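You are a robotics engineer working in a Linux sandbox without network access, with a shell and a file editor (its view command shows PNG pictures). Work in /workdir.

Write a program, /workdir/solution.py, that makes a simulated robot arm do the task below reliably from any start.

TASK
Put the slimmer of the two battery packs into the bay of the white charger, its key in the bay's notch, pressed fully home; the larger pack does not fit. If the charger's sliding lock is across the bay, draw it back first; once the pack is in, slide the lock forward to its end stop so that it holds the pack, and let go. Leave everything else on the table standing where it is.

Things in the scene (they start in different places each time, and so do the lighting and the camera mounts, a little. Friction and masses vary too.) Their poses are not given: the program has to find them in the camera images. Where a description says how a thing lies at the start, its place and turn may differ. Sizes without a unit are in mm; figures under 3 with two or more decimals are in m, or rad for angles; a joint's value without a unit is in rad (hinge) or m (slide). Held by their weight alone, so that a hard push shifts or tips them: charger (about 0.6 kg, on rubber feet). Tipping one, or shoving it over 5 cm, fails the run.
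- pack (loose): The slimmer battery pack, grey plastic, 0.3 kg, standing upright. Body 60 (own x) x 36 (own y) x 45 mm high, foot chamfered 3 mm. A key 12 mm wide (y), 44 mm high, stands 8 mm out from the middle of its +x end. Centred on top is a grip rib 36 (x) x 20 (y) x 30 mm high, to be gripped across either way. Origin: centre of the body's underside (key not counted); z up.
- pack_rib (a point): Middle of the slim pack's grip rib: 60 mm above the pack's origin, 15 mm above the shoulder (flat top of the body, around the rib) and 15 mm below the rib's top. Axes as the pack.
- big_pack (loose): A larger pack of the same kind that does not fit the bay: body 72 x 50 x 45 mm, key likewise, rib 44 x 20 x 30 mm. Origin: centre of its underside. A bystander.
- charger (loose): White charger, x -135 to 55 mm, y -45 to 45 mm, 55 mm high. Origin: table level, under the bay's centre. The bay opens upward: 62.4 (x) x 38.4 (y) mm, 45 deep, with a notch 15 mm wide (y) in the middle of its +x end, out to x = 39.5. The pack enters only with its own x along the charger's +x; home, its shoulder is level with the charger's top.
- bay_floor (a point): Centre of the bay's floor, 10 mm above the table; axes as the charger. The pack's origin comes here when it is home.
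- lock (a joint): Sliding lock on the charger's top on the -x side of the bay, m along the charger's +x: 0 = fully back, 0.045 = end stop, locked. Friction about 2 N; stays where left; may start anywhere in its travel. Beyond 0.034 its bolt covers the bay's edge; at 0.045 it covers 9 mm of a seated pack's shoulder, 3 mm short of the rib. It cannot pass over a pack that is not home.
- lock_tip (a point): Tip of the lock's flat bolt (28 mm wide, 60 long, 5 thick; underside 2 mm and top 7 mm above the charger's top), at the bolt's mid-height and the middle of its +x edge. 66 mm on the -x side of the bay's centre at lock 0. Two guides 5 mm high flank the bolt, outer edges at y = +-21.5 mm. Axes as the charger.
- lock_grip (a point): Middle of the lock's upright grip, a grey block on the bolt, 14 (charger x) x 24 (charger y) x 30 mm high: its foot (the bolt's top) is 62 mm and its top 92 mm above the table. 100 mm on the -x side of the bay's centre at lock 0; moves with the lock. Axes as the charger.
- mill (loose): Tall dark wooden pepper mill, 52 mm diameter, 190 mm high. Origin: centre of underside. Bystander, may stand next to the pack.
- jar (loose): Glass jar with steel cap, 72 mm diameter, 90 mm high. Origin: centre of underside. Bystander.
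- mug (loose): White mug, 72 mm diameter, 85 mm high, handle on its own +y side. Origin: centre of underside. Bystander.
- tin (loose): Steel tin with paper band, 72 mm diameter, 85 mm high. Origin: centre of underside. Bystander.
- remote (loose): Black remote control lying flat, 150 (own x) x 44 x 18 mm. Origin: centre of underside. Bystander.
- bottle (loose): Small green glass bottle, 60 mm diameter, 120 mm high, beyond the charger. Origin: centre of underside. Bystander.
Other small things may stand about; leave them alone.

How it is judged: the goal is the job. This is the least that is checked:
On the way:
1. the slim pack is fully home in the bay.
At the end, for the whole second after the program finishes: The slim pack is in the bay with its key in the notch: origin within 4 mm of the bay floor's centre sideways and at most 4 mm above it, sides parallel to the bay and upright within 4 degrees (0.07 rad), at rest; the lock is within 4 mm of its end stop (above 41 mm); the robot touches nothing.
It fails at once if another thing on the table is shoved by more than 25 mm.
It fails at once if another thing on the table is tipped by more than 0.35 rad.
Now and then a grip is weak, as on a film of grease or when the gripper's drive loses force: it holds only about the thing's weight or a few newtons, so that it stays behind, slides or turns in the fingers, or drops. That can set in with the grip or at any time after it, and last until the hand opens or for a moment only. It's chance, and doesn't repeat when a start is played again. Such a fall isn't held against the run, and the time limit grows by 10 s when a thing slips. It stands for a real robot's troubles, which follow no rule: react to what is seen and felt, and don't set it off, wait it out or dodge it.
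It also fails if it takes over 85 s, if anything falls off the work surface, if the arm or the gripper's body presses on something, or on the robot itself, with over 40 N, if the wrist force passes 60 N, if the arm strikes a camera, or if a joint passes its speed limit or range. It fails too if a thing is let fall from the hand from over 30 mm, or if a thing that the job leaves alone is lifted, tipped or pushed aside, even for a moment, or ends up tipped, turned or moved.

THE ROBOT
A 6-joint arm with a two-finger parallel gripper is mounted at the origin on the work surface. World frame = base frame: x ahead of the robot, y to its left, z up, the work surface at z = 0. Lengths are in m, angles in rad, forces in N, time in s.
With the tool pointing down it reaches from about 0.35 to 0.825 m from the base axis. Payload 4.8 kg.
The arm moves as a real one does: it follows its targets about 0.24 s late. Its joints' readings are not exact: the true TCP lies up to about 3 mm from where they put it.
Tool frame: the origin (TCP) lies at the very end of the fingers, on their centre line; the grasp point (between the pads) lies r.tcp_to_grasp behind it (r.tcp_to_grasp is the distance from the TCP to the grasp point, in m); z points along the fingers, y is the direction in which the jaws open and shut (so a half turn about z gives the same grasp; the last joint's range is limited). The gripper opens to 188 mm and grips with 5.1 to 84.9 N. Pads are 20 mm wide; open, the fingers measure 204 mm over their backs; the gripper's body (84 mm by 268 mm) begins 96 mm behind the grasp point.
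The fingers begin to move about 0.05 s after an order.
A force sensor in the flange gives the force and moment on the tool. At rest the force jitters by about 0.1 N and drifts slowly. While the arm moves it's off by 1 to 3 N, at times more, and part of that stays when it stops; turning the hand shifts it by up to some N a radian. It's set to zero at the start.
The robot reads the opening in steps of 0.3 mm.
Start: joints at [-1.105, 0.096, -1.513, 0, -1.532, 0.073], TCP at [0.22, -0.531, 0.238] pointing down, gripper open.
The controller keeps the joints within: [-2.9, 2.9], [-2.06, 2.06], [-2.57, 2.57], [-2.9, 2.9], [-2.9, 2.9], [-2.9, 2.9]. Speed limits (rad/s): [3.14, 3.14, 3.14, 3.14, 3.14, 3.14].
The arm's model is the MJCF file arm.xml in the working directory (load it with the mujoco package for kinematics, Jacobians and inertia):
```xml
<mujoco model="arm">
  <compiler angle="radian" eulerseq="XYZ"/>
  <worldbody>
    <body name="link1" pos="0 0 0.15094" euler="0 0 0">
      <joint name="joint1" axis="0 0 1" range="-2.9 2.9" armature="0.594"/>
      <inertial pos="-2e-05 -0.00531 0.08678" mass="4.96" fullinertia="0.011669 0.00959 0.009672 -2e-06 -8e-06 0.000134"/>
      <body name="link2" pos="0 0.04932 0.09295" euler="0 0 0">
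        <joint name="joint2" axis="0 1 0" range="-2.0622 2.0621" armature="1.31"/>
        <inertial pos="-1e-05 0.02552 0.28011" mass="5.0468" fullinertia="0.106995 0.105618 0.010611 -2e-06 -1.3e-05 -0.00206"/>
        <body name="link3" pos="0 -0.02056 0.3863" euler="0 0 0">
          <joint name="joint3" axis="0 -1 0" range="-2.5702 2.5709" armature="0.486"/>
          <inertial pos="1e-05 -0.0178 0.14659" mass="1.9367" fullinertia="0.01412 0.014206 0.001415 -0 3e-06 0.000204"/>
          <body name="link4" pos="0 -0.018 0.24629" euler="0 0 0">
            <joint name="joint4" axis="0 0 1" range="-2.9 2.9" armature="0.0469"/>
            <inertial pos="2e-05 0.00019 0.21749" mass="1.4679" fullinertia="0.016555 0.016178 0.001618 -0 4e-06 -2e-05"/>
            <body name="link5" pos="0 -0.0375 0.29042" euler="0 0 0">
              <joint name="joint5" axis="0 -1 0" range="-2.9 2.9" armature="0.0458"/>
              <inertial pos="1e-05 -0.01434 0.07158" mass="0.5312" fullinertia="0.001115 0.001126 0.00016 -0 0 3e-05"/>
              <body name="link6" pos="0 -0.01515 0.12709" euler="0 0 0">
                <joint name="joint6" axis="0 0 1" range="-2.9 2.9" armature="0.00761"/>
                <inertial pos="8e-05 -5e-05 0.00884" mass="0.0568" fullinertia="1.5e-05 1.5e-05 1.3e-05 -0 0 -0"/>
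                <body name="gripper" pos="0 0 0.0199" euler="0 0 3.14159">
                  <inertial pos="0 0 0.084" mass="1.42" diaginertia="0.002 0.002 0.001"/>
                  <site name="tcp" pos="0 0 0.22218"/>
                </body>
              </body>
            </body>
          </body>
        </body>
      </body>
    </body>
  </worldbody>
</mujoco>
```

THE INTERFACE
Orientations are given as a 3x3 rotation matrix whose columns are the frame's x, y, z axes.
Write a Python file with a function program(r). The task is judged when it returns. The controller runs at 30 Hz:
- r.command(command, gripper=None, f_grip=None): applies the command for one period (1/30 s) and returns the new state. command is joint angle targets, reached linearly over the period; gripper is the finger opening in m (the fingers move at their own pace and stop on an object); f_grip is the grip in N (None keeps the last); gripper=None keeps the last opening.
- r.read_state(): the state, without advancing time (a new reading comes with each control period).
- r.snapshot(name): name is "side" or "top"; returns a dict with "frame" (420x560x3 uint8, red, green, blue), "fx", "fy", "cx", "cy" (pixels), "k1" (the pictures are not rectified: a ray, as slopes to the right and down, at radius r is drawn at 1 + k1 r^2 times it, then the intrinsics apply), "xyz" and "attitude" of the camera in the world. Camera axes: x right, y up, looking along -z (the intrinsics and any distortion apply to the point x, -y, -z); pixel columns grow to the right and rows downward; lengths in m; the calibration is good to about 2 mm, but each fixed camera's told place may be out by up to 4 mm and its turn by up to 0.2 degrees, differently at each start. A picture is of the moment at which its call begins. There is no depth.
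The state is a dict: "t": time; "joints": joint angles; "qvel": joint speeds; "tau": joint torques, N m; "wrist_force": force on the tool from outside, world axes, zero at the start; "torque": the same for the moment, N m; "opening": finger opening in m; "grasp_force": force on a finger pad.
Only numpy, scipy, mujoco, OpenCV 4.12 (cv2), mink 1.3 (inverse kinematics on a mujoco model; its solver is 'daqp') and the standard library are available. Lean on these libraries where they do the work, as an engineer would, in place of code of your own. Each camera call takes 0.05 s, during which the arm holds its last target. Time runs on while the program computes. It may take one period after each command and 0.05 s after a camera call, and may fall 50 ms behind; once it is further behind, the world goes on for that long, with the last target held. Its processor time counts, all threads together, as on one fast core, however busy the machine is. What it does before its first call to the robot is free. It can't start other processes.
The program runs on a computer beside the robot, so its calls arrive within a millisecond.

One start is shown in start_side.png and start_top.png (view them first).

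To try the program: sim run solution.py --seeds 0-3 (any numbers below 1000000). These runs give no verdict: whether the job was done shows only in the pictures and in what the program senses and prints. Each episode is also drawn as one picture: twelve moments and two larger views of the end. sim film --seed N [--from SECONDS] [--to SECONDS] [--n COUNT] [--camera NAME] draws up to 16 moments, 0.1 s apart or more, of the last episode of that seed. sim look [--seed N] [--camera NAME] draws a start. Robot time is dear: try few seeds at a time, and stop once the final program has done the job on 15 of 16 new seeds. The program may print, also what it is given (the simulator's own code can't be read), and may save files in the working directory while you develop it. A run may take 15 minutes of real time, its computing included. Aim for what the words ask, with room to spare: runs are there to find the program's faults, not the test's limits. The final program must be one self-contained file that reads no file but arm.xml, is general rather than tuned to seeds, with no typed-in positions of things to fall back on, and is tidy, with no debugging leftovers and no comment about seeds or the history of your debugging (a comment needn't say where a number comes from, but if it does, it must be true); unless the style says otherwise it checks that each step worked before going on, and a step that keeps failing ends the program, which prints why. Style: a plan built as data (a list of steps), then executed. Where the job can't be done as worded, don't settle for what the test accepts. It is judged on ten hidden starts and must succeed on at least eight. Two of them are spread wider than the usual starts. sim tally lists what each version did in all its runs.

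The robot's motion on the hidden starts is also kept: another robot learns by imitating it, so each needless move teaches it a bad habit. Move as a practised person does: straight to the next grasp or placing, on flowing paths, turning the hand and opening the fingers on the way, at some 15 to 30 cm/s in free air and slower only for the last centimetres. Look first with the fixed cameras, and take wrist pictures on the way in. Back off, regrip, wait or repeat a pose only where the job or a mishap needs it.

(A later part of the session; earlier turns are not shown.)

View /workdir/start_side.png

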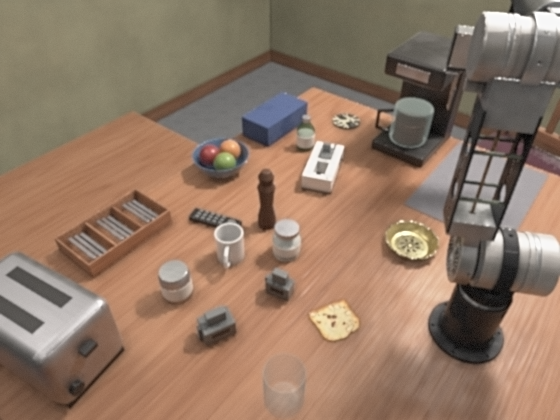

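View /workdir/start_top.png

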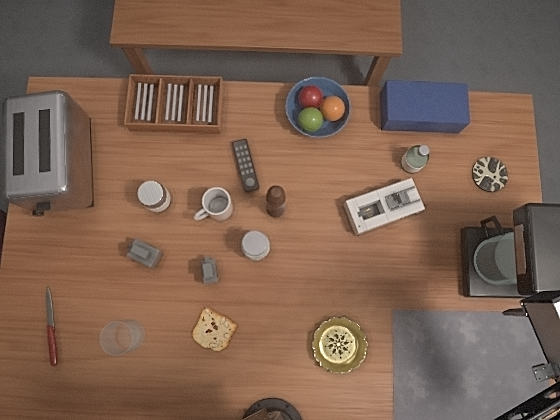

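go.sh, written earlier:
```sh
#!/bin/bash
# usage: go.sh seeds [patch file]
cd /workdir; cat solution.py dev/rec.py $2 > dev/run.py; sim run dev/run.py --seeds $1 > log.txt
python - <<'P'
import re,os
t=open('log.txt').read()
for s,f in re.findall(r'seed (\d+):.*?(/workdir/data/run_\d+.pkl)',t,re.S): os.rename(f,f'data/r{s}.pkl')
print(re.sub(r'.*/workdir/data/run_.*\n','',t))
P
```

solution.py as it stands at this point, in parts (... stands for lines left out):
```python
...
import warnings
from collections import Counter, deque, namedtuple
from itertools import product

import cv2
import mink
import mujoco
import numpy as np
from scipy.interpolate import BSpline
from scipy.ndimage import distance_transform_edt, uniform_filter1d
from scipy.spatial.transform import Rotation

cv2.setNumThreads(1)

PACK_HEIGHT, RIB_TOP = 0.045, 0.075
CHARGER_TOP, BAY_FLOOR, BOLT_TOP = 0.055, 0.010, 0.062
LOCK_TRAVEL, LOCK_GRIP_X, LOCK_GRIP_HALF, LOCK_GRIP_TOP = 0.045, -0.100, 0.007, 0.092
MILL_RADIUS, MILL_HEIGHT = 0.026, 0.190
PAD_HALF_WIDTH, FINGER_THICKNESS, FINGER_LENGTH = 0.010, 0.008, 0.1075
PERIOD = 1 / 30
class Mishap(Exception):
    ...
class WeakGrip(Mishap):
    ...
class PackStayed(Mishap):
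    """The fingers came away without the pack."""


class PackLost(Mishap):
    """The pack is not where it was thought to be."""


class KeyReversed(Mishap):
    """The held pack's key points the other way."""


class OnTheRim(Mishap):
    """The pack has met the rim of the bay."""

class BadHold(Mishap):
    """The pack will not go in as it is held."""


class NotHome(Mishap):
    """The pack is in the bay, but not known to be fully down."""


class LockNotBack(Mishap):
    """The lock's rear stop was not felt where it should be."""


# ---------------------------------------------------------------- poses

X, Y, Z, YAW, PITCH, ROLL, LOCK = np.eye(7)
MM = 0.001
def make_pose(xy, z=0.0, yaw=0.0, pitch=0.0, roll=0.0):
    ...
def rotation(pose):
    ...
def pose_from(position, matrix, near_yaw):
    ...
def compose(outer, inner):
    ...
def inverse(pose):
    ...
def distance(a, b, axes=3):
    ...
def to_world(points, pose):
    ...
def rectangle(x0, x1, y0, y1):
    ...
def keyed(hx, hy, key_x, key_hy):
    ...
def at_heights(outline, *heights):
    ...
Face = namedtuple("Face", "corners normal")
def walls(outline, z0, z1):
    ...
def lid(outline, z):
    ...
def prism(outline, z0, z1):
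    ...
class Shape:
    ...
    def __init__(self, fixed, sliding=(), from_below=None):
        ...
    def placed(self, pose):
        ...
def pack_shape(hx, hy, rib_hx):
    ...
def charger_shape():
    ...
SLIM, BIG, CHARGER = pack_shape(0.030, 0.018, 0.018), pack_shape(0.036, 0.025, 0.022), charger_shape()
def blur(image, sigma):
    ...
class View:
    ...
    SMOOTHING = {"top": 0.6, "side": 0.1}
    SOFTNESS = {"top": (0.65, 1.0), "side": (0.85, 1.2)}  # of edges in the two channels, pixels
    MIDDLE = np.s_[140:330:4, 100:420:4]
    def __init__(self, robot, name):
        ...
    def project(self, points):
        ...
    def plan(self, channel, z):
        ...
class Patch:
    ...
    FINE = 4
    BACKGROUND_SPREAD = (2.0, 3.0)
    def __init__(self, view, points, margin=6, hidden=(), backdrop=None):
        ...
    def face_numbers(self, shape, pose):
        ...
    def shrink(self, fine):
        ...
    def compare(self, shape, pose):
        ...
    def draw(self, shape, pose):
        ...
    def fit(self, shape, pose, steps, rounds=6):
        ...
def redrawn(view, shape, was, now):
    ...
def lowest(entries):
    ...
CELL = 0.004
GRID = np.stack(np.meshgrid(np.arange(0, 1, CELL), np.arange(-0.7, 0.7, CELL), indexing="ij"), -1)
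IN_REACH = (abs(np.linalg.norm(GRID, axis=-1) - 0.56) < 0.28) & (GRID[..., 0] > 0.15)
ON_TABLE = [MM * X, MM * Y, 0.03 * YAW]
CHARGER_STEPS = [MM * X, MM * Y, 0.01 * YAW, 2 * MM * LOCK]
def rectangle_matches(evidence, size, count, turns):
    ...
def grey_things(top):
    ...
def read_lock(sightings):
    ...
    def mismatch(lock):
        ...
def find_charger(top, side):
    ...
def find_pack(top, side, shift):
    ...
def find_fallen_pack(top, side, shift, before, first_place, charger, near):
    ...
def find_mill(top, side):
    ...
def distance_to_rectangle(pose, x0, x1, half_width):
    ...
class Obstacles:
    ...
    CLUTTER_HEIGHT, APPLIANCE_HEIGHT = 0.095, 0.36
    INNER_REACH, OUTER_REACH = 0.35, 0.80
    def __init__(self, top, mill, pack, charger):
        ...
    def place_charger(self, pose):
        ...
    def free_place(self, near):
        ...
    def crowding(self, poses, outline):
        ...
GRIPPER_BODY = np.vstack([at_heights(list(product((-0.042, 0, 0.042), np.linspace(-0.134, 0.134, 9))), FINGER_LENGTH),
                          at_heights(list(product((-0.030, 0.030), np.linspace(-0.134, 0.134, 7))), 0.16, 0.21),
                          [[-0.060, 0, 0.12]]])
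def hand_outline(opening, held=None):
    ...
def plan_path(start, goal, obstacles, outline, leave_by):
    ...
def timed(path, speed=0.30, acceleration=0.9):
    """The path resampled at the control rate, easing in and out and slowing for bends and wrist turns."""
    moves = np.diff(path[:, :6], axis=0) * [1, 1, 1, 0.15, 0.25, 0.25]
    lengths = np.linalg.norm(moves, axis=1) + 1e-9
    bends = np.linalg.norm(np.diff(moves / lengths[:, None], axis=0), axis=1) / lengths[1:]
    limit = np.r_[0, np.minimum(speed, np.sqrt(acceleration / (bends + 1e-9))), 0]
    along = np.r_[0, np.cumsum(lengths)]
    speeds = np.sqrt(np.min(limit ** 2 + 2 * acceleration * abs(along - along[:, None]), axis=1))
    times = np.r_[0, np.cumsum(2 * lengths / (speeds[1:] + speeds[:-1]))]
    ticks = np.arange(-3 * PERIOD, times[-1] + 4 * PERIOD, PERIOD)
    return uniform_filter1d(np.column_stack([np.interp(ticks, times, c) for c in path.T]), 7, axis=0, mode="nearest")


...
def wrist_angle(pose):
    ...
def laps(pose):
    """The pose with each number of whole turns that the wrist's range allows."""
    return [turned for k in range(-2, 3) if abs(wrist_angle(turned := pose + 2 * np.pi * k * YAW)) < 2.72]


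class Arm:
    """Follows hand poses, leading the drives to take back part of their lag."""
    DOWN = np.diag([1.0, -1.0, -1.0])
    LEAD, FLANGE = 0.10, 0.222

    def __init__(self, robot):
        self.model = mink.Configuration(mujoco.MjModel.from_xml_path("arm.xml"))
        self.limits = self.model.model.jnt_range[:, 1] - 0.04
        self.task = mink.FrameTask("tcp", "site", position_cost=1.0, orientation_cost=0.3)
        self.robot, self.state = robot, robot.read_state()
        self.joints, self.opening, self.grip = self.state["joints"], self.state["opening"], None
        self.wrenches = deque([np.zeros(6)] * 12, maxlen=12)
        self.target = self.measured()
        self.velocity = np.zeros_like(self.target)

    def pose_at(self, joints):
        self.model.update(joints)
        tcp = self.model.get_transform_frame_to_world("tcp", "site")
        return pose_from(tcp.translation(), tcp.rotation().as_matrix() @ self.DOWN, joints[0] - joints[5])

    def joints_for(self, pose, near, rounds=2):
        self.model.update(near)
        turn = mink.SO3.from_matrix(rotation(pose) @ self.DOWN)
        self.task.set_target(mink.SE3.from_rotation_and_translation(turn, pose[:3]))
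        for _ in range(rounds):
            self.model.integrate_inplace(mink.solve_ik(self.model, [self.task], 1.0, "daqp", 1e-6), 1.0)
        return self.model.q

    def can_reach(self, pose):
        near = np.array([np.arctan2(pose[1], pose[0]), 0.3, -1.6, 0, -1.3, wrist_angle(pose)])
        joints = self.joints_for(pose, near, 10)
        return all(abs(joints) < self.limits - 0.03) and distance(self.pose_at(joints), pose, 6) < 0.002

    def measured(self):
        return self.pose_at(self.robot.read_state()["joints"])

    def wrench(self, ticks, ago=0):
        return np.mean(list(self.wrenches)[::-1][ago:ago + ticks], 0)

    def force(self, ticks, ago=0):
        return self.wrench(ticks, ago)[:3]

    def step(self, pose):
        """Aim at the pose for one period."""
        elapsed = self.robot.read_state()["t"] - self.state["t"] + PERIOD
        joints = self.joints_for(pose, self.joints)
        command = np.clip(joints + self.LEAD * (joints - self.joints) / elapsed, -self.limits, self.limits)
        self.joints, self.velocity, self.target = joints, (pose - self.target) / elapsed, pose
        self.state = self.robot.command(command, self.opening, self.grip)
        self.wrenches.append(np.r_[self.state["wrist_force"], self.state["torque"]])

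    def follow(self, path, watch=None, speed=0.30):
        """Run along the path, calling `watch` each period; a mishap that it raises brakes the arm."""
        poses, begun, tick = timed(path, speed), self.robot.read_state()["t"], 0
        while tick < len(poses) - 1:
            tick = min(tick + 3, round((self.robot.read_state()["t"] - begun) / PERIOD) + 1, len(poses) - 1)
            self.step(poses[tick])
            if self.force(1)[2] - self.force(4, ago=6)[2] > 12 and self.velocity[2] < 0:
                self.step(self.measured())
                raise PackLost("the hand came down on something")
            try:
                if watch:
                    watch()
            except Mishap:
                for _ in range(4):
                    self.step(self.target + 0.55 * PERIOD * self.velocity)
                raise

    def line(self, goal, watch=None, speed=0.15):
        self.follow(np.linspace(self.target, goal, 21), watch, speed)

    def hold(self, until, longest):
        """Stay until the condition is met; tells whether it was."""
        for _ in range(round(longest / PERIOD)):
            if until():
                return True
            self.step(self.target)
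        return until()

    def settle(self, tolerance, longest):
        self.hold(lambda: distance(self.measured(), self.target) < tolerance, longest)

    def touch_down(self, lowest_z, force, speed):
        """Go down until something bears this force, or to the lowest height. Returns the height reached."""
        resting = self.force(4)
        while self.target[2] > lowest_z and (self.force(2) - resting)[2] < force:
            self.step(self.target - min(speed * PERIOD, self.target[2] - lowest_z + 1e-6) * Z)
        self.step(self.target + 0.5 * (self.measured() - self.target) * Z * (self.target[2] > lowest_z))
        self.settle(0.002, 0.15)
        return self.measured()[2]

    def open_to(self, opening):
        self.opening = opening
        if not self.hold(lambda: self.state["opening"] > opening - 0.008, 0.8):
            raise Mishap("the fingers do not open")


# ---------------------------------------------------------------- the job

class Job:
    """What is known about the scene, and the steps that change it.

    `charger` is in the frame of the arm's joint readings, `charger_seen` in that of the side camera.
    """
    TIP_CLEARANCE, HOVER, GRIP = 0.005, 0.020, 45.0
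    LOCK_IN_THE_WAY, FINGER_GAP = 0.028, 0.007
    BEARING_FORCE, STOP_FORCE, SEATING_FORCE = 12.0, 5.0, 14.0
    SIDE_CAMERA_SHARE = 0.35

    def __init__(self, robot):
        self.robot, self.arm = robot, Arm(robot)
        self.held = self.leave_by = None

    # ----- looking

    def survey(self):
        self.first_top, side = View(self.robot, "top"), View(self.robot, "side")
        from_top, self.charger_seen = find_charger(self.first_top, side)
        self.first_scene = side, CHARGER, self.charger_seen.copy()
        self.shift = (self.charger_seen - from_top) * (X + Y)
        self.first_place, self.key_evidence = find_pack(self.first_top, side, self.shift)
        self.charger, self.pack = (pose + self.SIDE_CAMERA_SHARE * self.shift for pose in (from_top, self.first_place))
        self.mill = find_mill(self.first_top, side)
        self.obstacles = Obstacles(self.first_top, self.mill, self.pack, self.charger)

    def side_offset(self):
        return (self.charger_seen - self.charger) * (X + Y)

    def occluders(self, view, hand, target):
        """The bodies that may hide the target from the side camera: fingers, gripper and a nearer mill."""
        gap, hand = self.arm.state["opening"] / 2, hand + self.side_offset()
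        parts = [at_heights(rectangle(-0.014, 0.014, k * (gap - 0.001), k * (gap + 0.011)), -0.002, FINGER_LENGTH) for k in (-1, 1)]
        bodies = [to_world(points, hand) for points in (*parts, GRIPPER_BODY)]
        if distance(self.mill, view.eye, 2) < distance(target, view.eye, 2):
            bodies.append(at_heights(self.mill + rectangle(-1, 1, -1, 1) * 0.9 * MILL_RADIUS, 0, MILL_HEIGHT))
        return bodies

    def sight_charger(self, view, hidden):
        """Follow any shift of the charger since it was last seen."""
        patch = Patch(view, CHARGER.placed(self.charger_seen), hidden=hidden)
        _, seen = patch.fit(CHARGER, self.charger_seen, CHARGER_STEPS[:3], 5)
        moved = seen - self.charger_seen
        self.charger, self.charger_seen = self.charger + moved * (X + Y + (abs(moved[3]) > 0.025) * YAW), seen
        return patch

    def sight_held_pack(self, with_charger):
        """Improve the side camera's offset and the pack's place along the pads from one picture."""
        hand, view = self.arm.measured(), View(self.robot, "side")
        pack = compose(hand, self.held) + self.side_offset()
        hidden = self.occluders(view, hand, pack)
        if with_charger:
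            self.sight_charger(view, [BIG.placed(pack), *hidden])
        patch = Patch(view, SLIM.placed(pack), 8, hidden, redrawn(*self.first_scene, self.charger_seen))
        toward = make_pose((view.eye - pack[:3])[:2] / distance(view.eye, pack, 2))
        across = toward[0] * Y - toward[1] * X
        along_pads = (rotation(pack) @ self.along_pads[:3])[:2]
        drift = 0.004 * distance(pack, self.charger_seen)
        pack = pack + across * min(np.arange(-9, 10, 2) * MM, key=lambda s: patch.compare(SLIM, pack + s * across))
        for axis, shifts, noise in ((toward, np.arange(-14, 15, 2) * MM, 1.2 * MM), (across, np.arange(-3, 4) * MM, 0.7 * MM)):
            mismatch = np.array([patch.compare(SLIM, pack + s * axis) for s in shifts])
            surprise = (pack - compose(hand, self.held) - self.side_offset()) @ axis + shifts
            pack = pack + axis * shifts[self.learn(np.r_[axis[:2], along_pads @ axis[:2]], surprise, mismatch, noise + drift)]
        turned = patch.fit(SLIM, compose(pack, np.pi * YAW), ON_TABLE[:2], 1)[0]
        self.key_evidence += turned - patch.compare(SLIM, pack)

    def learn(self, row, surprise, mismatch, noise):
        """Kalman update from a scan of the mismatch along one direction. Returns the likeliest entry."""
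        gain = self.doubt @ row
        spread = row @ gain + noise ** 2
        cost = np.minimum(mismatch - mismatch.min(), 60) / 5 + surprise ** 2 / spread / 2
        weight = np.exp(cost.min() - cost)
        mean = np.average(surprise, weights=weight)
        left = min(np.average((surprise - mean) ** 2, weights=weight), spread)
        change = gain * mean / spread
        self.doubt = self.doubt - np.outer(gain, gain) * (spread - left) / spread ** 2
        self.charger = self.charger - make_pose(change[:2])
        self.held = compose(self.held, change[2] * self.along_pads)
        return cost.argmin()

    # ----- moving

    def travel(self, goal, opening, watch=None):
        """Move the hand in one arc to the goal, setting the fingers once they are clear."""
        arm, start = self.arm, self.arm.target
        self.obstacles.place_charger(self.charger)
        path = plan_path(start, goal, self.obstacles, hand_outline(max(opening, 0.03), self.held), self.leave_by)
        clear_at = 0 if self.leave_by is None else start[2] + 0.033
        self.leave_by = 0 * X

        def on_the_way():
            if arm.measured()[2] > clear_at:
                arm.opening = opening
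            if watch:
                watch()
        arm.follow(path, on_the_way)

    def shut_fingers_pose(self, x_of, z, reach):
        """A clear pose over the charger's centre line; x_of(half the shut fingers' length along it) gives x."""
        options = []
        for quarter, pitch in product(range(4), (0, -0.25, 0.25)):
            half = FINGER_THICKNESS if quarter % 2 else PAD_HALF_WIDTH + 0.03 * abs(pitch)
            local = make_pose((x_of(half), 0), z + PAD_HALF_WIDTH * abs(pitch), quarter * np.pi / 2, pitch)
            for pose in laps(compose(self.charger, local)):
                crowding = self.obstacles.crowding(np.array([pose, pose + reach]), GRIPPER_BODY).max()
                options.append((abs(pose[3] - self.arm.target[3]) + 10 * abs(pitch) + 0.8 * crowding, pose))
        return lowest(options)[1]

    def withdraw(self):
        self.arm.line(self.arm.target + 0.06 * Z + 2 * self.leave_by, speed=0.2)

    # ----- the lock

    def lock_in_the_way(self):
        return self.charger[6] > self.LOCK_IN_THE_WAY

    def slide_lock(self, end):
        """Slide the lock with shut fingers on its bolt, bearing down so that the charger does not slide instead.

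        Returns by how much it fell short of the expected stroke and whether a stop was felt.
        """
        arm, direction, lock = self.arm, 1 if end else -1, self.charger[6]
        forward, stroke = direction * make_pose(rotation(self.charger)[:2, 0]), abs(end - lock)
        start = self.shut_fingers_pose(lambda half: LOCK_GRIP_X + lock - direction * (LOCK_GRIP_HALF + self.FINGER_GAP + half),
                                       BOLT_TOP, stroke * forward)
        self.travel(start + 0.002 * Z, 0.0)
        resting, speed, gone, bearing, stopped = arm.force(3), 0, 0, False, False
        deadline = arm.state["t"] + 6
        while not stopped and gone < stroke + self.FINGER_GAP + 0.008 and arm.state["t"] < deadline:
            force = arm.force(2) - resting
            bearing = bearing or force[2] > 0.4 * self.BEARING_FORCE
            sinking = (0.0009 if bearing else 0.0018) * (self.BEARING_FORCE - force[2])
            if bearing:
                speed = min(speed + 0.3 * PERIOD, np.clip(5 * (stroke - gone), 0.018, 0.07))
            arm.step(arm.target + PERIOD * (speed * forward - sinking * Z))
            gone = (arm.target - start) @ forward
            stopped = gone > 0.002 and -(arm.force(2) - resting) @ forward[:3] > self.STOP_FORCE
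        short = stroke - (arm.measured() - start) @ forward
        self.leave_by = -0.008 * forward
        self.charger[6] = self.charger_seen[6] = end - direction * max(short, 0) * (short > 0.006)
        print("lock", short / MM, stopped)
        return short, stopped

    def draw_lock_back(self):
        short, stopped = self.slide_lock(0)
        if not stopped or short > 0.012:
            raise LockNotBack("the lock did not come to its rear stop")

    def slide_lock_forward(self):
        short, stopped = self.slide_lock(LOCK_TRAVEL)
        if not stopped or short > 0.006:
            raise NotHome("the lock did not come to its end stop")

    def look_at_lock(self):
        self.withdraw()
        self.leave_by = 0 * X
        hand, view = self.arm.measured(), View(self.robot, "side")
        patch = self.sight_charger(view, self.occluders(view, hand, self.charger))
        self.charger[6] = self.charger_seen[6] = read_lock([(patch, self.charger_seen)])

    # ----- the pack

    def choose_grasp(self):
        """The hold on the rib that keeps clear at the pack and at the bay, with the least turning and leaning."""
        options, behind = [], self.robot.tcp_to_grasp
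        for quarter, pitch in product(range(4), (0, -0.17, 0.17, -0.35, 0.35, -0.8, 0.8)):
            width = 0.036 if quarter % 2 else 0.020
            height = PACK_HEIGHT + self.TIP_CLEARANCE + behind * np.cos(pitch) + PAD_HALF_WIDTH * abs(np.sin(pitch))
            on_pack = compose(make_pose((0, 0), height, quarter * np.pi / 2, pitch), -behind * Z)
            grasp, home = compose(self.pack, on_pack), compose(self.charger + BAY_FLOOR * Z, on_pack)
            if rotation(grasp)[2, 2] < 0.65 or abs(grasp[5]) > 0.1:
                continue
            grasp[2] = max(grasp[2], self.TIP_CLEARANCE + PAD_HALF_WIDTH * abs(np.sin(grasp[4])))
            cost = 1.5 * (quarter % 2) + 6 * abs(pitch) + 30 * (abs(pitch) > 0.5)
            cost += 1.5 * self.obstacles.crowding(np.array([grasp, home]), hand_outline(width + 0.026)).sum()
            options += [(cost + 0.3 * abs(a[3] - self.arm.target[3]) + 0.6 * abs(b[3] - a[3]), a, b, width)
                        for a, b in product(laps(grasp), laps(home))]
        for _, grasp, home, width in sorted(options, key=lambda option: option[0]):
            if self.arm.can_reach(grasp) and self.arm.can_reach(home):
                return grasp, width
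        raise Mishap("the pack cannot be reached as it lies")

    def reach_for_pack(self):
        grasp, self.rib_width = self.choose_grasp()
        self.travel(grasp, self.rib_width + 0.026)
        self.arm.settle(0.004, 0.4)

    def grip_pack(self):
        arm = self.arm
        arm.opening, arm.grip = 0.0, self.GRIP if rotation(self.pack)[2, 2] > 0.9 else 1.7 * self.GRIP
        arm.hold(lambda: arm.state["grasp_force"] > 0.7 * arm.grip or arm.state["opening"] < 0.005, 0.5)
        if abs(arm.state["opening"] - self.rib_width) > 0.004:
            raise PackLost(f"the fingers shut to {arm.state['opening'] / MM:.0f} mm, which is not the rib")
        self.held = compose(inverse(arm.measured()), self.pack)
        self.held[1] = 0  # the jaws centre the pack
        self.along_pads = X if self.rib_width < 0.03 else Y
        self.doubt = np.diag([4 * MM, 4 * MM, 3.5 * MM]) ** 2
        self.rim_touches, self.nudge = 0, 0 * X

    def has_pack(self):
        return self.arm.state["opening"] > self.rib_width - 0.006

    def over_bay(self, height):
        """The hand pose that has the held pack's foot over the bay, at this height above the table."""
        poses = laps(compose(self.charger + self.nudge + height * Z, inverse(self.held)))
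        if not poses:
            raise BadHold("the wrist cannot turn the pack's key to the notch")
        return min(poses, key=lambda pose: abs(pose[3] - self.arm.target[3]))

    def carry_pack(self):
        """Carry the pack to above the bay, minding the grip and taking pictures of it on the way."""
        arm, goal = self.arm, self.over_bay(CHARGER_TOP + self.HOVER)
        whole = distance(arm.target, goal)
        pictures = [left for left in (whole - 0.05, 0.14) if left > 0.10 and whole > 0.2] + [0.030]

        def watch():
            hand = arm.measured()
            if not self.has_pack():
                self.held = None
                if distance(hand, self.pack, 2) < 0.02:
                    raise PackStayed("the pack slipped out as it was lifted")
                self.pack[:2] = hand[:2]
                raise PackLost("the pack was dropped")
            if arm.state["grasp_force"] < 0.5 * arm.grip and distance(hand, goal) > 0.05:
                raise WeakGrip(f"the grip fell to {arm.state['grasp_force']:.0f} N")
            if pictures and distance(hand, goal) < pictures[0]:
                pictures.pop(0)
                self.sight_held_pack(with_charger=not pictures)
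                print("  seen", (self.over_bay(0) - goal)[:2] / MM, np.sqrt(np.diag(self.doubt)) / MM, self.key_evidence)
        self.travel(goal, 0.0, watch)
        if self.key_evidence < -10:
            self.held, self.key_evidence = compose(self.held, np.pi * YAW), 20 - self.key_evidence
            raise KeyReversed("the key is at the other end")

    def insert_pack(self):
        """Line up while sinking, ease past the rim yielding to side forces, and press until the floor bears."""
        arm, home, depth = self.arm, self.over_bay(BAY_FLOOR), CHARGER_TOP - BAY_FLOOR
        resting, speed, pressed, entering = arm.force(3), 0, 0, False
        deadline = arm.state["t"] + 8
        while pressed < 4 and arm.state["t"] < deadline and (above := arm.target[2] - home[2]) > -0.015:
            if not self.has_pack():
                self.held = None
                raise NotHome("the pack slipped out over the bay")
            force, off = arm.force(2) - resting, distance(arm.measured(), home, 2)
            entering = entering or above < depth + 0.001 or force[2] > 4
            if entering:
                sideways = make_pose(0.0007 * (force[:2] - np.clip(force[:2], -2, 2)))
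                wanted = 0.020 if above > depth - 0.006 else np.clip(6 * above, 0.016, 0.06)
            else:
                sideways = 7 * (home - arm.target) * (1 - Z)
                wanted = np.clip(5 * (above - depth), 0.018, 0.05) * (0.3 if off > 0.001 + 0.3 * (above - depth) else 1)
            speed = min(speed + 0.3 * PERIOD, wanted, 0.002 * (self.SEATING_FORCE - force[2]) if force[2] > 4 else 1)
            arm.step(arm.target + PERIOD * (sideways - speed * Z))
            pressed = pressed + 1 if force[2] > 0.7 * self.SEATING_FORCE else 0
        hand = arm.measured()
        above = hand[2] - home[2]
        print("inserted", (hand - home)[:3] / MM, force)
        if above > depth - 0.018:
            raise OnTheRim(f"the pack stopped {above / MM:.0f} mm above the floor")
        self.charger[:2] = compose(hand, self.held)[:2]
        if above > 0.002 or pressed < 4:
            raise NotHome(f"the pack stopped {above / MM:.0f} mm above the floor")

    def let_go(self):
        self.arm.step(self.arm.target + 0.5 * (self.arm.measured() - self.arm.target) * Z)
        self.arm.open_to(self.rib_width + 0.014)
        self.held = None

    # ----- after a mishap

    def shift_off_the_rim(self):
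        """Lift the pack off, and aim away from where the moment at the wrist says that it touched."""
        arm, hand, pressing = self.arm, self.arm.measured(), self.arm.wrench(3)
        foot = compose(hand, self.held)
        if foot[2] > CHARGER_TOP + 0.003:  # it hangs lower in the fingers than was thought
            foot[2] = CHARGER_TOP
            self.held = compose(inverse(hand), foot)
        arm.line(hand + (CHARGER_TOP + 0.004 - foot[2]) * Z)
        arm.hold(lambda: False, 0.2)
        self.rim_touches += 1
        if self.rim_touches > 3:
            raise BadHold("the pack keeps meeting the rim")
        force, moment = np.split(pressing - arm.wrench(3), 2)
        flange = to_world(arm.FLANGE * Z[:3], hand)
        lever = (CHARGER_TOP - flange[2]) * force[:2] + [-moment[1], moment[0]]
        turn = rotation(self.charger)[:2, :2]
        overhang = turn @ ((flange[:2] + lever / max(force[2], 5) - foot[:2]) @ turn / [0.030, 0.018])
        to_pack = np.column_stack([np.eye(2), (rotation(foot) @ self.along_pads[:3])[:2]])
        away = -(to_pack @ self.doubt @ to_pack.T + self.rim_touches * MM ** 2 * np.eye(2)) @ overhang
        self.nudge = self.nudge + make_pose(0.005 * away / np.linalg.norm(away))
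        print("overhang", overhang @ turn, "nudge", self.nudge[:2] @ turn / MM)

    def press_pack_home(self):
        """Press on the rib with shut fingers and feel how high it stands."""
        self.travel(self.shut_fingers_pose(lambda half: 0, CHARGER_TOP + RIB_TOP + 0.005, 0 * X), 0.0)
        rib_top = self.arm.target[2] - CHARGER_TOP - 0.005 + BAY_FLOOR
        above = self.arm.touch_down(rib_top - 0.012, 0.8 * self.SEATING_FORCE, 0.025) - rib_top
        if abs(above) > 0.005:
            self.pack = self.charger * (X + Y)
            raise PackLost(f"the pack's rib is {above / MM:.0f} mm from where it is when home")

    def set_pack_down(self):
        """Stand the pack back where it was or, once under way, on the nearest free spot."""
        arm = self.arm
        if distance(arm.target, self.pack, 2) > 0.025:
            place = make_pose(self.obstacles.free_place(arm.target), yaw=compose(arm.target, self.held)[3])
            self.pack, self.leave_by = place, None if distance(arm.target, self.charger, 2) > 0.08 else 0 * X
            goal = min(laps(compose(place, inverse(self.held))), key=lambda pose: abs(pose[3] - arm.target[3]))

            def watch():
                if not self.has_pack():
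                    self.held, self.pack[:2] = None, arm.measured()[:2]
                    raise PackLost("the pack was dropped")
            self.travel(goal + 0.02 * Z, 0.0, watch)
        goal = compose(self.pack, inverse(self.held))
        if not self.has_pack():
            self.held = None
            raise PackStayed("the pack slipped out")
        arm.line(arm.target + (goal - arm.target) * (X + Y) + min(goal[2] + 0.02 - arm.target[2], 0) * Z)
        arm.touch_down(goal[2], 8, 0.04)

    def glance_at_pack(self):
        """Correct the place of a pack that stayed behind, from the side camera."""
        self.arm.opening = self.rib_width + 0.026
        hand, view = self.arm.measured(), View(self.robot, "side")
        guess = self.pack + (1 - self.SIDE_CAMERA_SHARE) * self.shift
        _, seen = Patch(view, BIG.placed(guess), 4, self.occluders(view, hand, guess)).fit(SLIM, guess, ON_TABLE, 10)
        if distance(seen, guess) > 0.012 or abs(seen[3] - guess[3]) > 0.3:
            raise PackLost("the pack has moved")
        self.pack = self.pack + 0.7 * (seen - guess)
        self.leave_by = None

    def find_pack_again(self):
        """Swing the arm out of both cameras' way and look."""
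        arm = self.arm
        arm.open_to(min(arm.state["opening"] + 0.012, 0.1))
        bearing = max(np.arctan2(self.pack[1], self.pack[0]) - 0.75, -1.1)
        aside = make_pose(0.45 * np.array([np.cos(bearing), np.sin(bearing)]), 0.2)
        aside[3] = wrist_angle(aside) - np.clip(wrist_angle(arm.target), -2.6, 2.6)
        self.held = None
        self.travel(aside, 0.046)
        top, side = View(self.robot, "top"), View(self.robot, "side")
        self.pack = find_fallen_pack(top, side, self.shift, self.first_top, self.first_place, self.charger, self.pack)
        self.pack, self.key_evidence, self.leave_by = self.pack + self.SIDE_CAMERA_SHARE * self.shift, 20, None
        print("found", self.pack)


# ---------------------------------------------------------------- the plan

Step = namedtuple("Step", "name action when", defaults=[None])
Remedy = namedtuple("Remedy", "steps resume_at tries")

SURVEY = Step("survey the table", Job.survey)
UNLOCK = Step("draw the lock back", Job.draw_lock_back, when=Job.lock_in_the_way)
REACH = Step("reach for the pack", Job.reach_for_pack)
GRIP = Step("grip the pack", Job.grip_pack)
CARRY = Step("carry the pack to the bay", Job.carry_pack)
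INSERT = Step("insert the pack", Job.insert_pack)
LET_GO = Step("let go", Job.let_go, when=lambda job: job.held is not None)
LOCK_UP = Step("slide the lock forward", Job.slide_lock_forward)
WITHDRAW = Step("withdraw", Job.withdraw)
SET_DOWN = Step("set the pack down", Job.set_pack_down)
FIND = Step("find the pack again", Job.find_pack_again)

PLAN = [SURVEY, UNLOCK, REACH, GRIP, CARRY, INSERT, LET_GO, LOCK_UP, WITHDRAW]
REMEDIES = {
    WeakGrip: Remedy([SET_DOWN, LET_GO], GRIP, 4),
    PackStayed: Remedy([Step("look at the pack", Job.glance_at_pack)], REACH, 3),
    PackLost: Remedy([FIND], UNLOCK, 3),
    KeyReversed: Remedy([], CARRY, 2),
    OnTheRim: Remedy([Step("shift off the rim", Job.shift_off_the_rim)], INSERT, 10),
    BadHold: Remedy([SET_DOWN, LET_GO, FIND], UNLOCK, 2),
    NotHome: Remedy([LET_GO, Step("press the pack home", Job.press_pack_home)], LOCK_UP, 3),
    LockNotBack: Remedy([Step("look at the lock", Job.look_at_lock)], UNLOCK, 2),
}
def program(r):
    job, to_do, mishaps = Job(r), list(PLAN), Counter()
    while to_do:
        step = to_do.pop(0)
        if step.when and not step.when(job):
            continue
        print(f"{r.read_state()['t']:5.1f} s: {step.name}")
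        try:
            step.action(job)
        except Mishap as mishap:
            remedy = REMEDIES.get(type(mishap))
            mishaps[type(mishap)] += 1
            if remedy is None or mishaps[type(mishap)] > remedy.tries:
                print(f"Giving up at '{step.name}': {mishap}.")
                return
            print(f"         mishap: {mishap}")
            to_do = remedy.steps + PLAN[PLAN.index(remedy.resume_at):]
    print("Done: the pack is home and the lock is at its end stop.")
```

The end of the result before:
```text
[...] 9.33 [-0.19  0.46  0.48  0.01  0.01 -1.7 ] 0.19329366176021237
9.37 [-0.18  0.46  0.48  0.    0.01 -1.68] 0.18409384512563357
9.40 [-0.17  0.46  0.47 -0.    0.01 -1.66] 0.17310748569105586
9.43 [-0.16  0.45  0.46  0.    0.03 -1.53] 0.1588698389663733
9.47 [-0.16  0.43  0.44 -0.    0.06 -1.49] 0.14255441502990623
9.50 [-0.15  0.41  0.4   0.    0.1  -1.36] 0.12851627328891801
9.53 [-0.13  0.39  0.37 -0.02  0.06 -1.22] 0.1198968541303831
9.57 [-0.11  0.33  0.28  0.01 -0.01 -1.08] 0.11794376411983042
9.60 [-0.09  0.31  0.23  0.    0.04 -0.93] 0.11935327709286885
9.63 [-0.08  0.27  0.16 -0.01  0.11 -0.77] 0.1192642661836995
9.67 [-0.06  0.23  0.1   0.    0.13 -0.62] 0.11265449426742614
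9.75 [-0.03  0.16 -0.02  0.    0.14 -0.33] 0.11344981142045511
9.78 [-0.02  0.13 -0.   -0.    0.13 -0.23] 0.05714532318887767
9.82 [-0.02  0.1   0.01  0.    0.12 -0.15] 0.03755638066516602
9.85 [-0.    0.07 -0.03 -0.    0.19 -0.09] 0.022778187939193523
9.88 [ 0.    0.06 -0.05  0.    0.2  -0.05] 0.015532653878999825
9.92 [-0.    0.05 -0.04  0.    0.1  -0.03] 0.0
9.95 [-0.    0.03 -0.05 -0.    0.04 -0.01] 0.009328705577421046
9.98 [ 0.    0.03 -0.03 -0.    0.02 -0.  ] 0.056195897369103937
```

```bash
cd /workdir && export OMP_NUM_THREADS=1 && python - <<'E'
s=open('solution.py').read()
def rep(a,b):
    global s
    assert s.count(a)==1,(s.count(a),a); s=s.replace(a,b)
rep('''[1, 1, 1, 0.15, 0.25, 0.25]''','''[1, 1, 1, 0.17, 0.25, 0.25]''')
rep('''    """The path resampled at the control rate, easing in and out and slowing for bends and wrist turns."""''','''    """The path as a function of time, easing in and out and slowing for bends and wrist turns."""''')
rep('''    return uniform_filter1d(np.column_stack([np.interp(ticks, times, c) for c in path.T]), 7, axis=0, mode="nearest")''',
'''    poses = uniform_filter1d(np.column_stack([np.interp(ticks, times, c) for c in path.T]), 7, axis=0, mode="nearest")
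    return make_interp_spline(ticks - ticks[0], poses, k=1), ticks[-1] - ticks[0]''')
rep("import BSpline\n","import BSpline, make_interp_spline\n")
rep('''        elapsed = self.robot.read_state()["t"] - self.state["t"] + PERIOD
        joints = self''','''        elapsed = self.step_time()
        joints = self''')
rep('''    def step(self, pose):''','''    def step_time(self):
        """The time from the end of the last step to the end of the next."""
        return self.robot.read_state()["t"] - self.state["t"] + PERIOD

    def step(self, pose):''')
rep('''        poses, begun, tick = timed(path, speed), self.robot.read_state()["t"], 0
        while tick < len(poses) - 1:
            tick = min(tick + 3, round((self.robot.read_state()["t"] - begun) / PERIOD) + 1, len(poses) - 1)
            self.step(poses[tick])
            if self.force(1)[2] - self.force(4, ago=6)[2] > 12 and self.velocity[2] < 0:
                self.step(self.measured())
                raise PackLost("the hand came down on something")
''','''        (pose_at, duration), clock = timed(path, speed), 0
        while clock < duration:
            clock = min(clock + min(self.step_time(), 2.5 * PERIOD), duration)
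            self.step(pose_at(clock))
            if self.force(1)[2] - self.force(4, ago=6)[2] > 12 and self.velocity[2] < 0:
                self.step(self.measured())
                raise Bump("the hand came down on something")
''')
rep('''class KeyReversed(Mishap):''','''class Bump(Mishap):
    """The hand has met something on its way down."""


class KeyReversed(Mishap):''')
# lock
rep('''        if not stopped or short > 0.006:
            raise NotHome''','''        if not stopped or short > (0.013 if self.pressed_home else 0.007):
            raise NotHome''')
rep("self.held = self.leave_by = None\n","self.held = self.leave_by = None\n        self.pressed_home = False\n")
rep('''        self.travel(self.shut_fingers_pose(lambda half: 0, CHARGER_TOP + RIB_TOP + 0.005, 0 * X), 0.0)
        rib_top = self.arm.target[2] - CHARGER_TOP - 0.005 + BAY_FLOOR
        above = self.arm.touch_down(rib_top - 0.012, 0.8 * self.SEATING_FORCE, 0.025) - rib_top
        if abs(above) > 0.005:
''','''        home = self.shut_fingers_pose(lambda half: 0, BAY_FLOOR + RIB_TOP, 0 * X)
        self.travel(home + (self.pack_above_home + 0.008) * Z, 0.0)
        above = self.arm.touch_down(home[2] - 0.012, 0.8 * self.SEATING_FORCE, 0.03) - home[2]
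        self.pressed_home, self.pack_above_home = abs(above) < 0.005, max(above, 0)
        if not self.pressed_home:
''')
open('solution.py','w').write(s)
E
```

```bash
cd /workdir && export OMP_NUM_THREADS=1 && python - <<'E'
s=open('solution.py').read()
def rep(a,b,n=1):
    global s
    assert s.count(a)==n,(s.count(a),a); s=s.replace(a,b)
rep('''class Bump(Mishap):
    """The hand has met something on its way down."""


''','')
rep('''        """Run along the path, calling `watch` each period; a mishap that it raises brakes the arm."""''',
'''        """Run along the path; tells whether its end was reached without coming down on something.

        `watch` is called each period, and a mishap that it raises brakes the arm.
        """''')
rep('''                raise Bump("the hand came down on something")
''','''                return False
''')
rep('''                raise

    def line(self, goal, watch=None, speed=0.15):
        self.follow(np.linspace(self.target, goal, 21), watch, speed)
''','''                raise
        return True

    def line(self, goal, speed=0.15):
        return self.follow(np.linspace(self.target, goal, 21), speed=speed)
''')
rep('''        """Move the hand in one arc to the goal, setting the fingers once they are clear."""''','''        """Move the hand in one arc to the goal, setting the fingers once they are clear; tells whether it arrived."""''')
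rep("        arm.follow(path, on_the_way)","        return arm.follow(path, on_the_way)")
rep('''class LockNotBack(Mishap):
    """The lock's rear stop was not felt where it should be."""''','''class LockMisread(Mishap):
    """The lock is not where it was thought to be."""''')
rep("LockNotBack","LockMisread",2)
rep('''        self.travel(start + 0.002 * Z, 0.0)
''','''        if not self.travel(start + 0.002 * Z, 0.0):
            raise LockMisread("the fingers came down on the lock's grip")
''')
rep('''            bearing = bearing or force[2] > 0.4 * self.BEARING_FORCE
''','''            if not bearing and force[2] > 0.4 * self.BEARING_FORCE:
                bearing, start = True, arm.measured()
''')
rep('''        if not stopped or short > (0.013 if self.pressed_home else 0.007):
            raise NotHome("the lock did not come to its end stop")''','''        if not stopped:
            raise LockMisread("the lock did not come to its end stop")
        if short > (0.013 if self.pressed_home else 0.007):
            raise NotHome(f"the lock stopped {short / MM:.0f} mm short")''')
rep("        self.pressed_home = False\n","        self.pressed_home, self.pack_above_home = False, 0.0\n")
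rep('''        self.travel(grasp, self.rib_width + 0.026)
        self.arm.settle(0.004, 0.4)
''','''        arm, opening = self.arm, self.rib_width + 0.026
        if distance(grasp, arm.target, 2) < 0.012 and abs(grasp[3] - arm.target[3]) < 0.3:
            arm.open_to(opening)
            arrived, self.leave_by = arm.line(grasp), 0 * X
        else:
            arrived = self.travel(grasp, opening)
        if not arrived:
            raise PackLost("the fingers came down on something")
        arm.settle(0.004, 0.4)
''')
rep('''        self.travel(goal, 0.0, watch)
        if self.key''','''        if not self.travel(goal, 0.0, watch):
            raise (OnTheRim if distance(arm.target, goal, 2) < 0.015 else BadHold)("the pack came down on something")
        if self.key''')
rep('''                self.held = None
                raise NotHome("the pack slipped out over the bay")''','''                self.held, self.pack_above_home = None, depth
                raise NotHome("the pack slipped out over the bay")''')
rep('''        above = hand[2] - home[2]
        print(''','''        above = hand[2] - home[2]
        self.pack_above_home = max(above, 0)
        print(''')
rep('''        self.travel(home + (self.pack_above_home + 0.008) * Z, 0.0)
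        above = self.arm.touch_down(home[2] - 0.012, 0.8 * self.SEATING_FORCE, 0.03) - home[2]
''','''        if self.travel(home + (self.pack_above_home + 0.010) * Z, 0.0):
            self.arm.touch_down(home[2] - 0.012, 0.8 * self.SEATING_FORCE, 0.03)
        above = self.arm.measured()[2] - home[2]
''')
rep('''"""Go down until something bears this force, or to the lowest height. Returns the height reached."""''','''"""Go down until something bears this force, or to the lowest height."""''')
rep('''        self.settle(0.002, 0.15)
        return self.measured()[2]
''','''        self.settle(0.002, 0.15)
''')
rep("self.arm.step(self.arm.target + 0.5 * (self.arm.measured() - self.arm.target) * Z)","self.arm.step(self.arm.target + 0.8 * (self.arm.measured() - self.arm.target) * Z)")
rep("Remedy([SET_DOWN, LET_GO], GRIP, 4)","Remedy([SET_DOWN, LET_GO], REACH, 4)")
rep('''Job.look_at_lock)], UNLOCK, 2)''','''Job.look_at_lock)], None, 2)''')
rep('''PLAN[PLAN.index(remedy.resume_at):]''','''PLAN[PLAN.index(remedy.resume_at or step):]''')
rep('''Remedy = namedtuple("Remedy", "steps resume_at tries")''','''Remedy = namedtuple("Remedy", "steps resume_at tries")  # resume_at None: at the step that failed''')
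open('solution.py','w').write(s)
E
dev/go.sh 36,3,1 dev/p_home.py || true
```

```text
seed 36: ran (14.42 s, 0.55 s of it while the program computed)
  peaks (forces smoothed over 0.04 s; joint_speed as a share of its limit): {'wrist_N': 21.12, 'joint_speed': 0.49}
  printed:
      0.0 s: survey the table
      0.7 s: reach for the pack
      3.9 s: grip the pack
      4.2 s: carry the pack to the bay
      seen [-1.14  3.95] [2.83 2.19 2.76] 13.601013
      seen [-2.76  6.12] [2.22 1.97 2.52] 67.06317
      seen [-2.57  8.28] [1.37 1.83 1.98] 106.22763
      6.6 s: insert the pack
    inserted [0.14 0.32 0.03] [-1.24  0.06 15.17]
      9.0 s: let go
      9.2 s: slide the lock forward
    lock 0.9674634582883084 True
     12.3 s: withdraw
    Done: the pack is home and the lock is at its end stop.
    end 13.0
seed 3: ran (18.17 s, 0.54 s of it while the program computed)
  peaks (forces smoothed over 0.04 s; joint_speed as a share of its limit): {'wrist_N': 21.99, 'joint_speed': 0.59}
  printed:
      0.0 s: survey the table
      0.6 s: draw the lock back
    lock -0.749656686891028 True
      4.4 s: reach for the pack
      7.0 s: grip the pack
      7.2 s: carry the pack to the bay
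      seen [-3.66  2.65] [2.33 2.79 2.77] 72.55623
      seen [-2.91  2.94] [1.4  2.02 1.94] 114.93657
      seen [-4.51  4.76] [1.23 1.32 1.18] 142.51164
     10.1 s: insert the pack
    inserted [ 0.31 -0.25  0.12] [-1.61  0.27 16.65]
     12.4 s: let go
     12.6 s: slide the lock forward
    lock -0.14619913672411777 True
     16.0 s: withdraw
    Done: the pack is home and the lock is at its end stop.
    end 16.8
seed 1: ran (15.44 s, 0.59 s of it while the program computed)
  peaks (forces smoothed over 0.04 s; joint_speed as a share of its limit): {'wrist_N': 24.0, 'joint_speed': 0.36}
  printed:
      0.0 s: survey the table
      0.7 s: reach for the pack
      3.5 s: grip the pack
      3.7 s: carry the pack to the bay
      seen [ 1.39 -1.97] [2.11 2.9  3.05] 62.828056
      5.7 s: insert the pack
    inserted [ 0.17 -0.44  2.1 ] [-0.03 -0.54 16.23]
             mishap: the pack stopped 2 mm above the floor
      7.8 s: let go
      8.0 s: press the pack home
     10.1 s: slide the lock forward
    lock 1.6160044173157972 True
     13.3 s: withdraw
    Done: the pack is home and the lock is at its end stop.
    end 14.0
seed 1 drawn, picture: /workdir/pics/film_69_1.png
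seed 3 drawn, picture: /workdir/pics/film_69_3.png
seed 36 drawn, picture: /workdir/pics/film_69_36.png
3 run
```

```bash
cd /workdir && export OMP_NUM_THREADS=1 && python - <<'E'
s=open('solution.py').read()
def rep(a,b,n=1):
    global s
    assert s.count(a)==n,(s.count(a),a); s=s.replace(a,b)
rep("if above > 0.002 or pressed < 4:","if above > 0.005 or pressed < 4:")
rep("pictures = [left for left in (whole - 0.05, 0.14) if left > 0.10 and whole > 0.2] + [0.030]","pictures = [whole - 0.04] * int(whole > 0.11) + [0.14] * int(whole > 0.24) + [0.03]  # distances left to go")
open('solution.py','w').write(s)
E
cat > dev/p_rim.py <<'E'
import os
def _c(self):
    Job.carry_pack(self)
    if getattr(self,'_done',0): return
    self._done=1
    k=int(open('/workdir/dev/k').read()); open('/workdir/dev/k','w').write(str(k+1))
    d=np.array([(7,0),(0,7),(-8,0),(-5,-6),(0,-9),(6,5)][k%6])*MM
    print('inject',d/MM); self.charger[:2]+=rotation(self.charger)[:2,:2]@d
_C=CARRY._replace(action=_c); PLAN[PLAN.index(CARRY)]=_C; REMEDIES[KeyReversed]=Remedy([],_C,2)
E
echo 0 > dev/k; dev/go.sh 16 dev/p_rim.py; dev/go.sh 17 dev/p_rim.py;  dev/go.sh 18 dev/p_rim.py; dev/go.sh 19 dev/p_rim.py
```

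```text
seed 16: ran (35.73 s, 1.45 s of it while the program computed)
  peaks (forces smoothed over 0.04 s; joint_speed as a share of its limit): {'wrist_N': 20.32, 'joint_speed': 0.36}
  printed:
      0.0 s: survey the table
      0.6 s: draw the lock back
    lock 0.8887543965604983 True
      4.5 s: reach for the pack
      7.4 s: grip the pack
      7.6 s: carry the pack to the bay
      seen [-4.97  0.96] [2.38 2.71 2.76] 107.05444
      seen [-4.59  2.24] [1.77 2.56 2.65] 134.79707
      seen [-5.9   3.92] [1.26 2.47 2.52] 162.24016
    inject [7. 0.]
     10.3 s: insert the pack
    inserted [ 0.53 -0.09 44.17] [-0.3   1.13 14.46]
             mishap: the pack stopped 44 mm above the floor
     11.5 s: shift off the rim
    overhang [0.58 0.13] nudge [-4.61 -1.95]
     12.2 s: insert the pack
    inserted [ 1.47 -4.19 41.5 ] [-1.12 -1.14 12.46]
             mishap: the pack stopped 41 mm above the floor
     13.3 s: shift off the rim
    overhang [0.74 0.06] nudge [-9.49 -3.03]
     14.0 s: insert the pack
    inserted [ 1.08 -3.19 37.82] [-0.49 -0.76 18.86]
             mishap: the pack stopped 38 mm above the floor
     15.0 s: shift off the rim
    overhang [1.25 0.37] nudge [-14.13  -4.89]
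     15.7 s: insert the pack
    inserted [-0.95 -5.53 33.04] [-2.58 -1.72 16.78]
             mishap: the pack stopped 33 mm above the floor
     16.8 s: shift off the rim
             mishap: the pack keeps meeting the rim
     17.6 s: set the pack down
     19.9 s: let go
     20.1 s: find the pack again
    found [ 0.5  -0.16  0.    1.45  0.    0.    0.  ]
     23.8 s: reach for the pack
     25.9 s: grip the pack
     26.1 s: carry the pack to the bay
      seen [ 1.08 -6.11] [1.54 2.8  2.73] 27.700836
      seen [ 0.42 -6.58] [1.12 2.7  2.68] 63.031555
     27.8 s: insert the pack
    inserted [-0.59 -0.47  0.19] [-2.79 -1.57 15.53]
     30.1 s: let go
     30.3 s: slide the lock forward
    lock -0.07428099818201916 True
     33.6 s: withdraw
    Done: the pack is home and the lock is at its end stop.
    end 34.3
seed 16 drawn, picture: /workdir/pics/film_70_16.png
1 run

seed 17: ran (17.26 s, 0.54 s of it while the program computed)
  peaks (forces smoothed over 0.04 s; joint_speed as a share of its limit): {'wrist_N': 25.87, 'joint_speed': 0.3}
  printed:
      0.0 s: survey the table
      0.6 s: reach for the pack
      4.5 s: grip the pack
      4.8 s: carry the pack to the bay
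      seen [ 1.1  -2.82] [2.5  3.02 2.87] 84.23894
      seen [ 1.34 -1.07] [1.58 2.79 2.72] 106.918785
      seen [ 1.73 -1.66] [1.15 2.72 2.68] 120.05599
    inject [0. 7.]
      7.9 s: insert the pack
    inserted [ 0.63 -0.15 44.92] [-1.5   0.82 17.94]
             mishap: the pack stopped 45 mm above the floor
      8.9 s: shift off the rim
    overhang [0.07 1.37] nudge [-1.37 -4.81]
      9.5 s: insert the pack
    inserted [0.53 0.92 0.03] [-5.41  6.92 16.28]
     11.8 s: let go
     12.0 s: slide the lock forward
    lock 0.4182012023134611 True
     15.1 s: withdraw
    Done: the pack is home and the lock is at its end stop.
    end 15.9
seed 17 drawn, picture: /workdir/pics/film_71_17.png
1 run

seed 18: ran (19.32 s, 0.55 s of it while the program computed)
  peaks (forces smoothed over 0.04 s; joint_speed as a share of its limit): {'wrist_N': 24.46, 'joint_speed': 0.56}
  printed:
      0.0 s: survey the table
      0.7 s: draw the lock back
    lock 0.1119160838267963 True
      4.7 s: reach for the pack
      6.7 s: grip the pack
      6.9 s: carry the pack to the bay
      seen [-0.44 -1.03] [2.66 2.09 2.79] 61.957138
      seen [-1.31 -2.34] [2.14 1.72 2.14] 86.39592
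    inject [-8.  0.]
      9.3 s: insert the pack
    inserted [ 0.38  0.27 44.59] [-0.56  0.35 15.53]
             mishap: the pack stopped 45 mm above the floor
     10.9 s: shift off the rim
    overhang [-1.56  0.2 ] nudge [4.4  2.37]
     11.5 s: insert the pack
    inserted [0.62 0.84 0.04] [-1.3   1.22 14.99]
     13.7 s: let go
     13.9 s: slide the lock forward
    lock -0.10879482526777312 True
     17.2 s: withdraw
    Done: the pack is home and the lock is at its end stop.
    end 17.9
seed 18 drawn, picture: /workdir/pics/film_72_18.png
1 run

seed 19: ran (22.64 s, 0.59 s of it while the program computed)
  peaks (forces smoothed over 0.04 s; joint_speed as a share of its limit): {'wrist_N': 17.86, 'joint_speed': 0.33}
  printed:
      0.0 s: survey the table
      0.6 s: reach for the pack
      4.9 s: grip the pack
      5.1 s: carry the pack to the bay
             mishap: the grip fell to 19 N
      5.4 s: set the pack down
      6.2 s: let go
      6.3 s: reach for the pack
      6.8 s: grip the pack
      7.0 s: carry the pack to the bay
             mishap: the grip fell to 22 N
      7.7 s: set the pack down
      9.3 s: let go
      9.5 s: reach for the pack
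     10.0 s: grip the pack
     10.2 s: carry the pack to the bay
      seen [-3.65  1.49] [2.86 2.86 2.88] 97.75315
      seen [-4.37  3.96] [1.58 1.72 1.77] 135.31638
      seen [-6.44  5.9 ] [1.08 1.48 1.4 ] 195.41891
    inject [-5. -6.]
     13.8 s: insert the pack
    inserted [ 0.54  1.71 43.52] [-2.88  0.38 16.  ]
             mishap: the pack stopped 44 mm above the floor
     14.8 s: shift off the rim
    overhang [-0.64 -0.09] nudge [4.88 1.08]
     15.5 s: insert the pack
    inserted [ 0.19 -0.63  0.16] [-4.45  1.23 18.47]
     17.4 s: let go
     17.5 s: slide the lock forward
    lock -1.666599420770562 True
     20.5 s: withdraw
    Done: the pack is home and the lock is at its end stop.
    end 21.2
seed 19 drawn, picture: /workdir/pics/film_73_19.png
1 run
```

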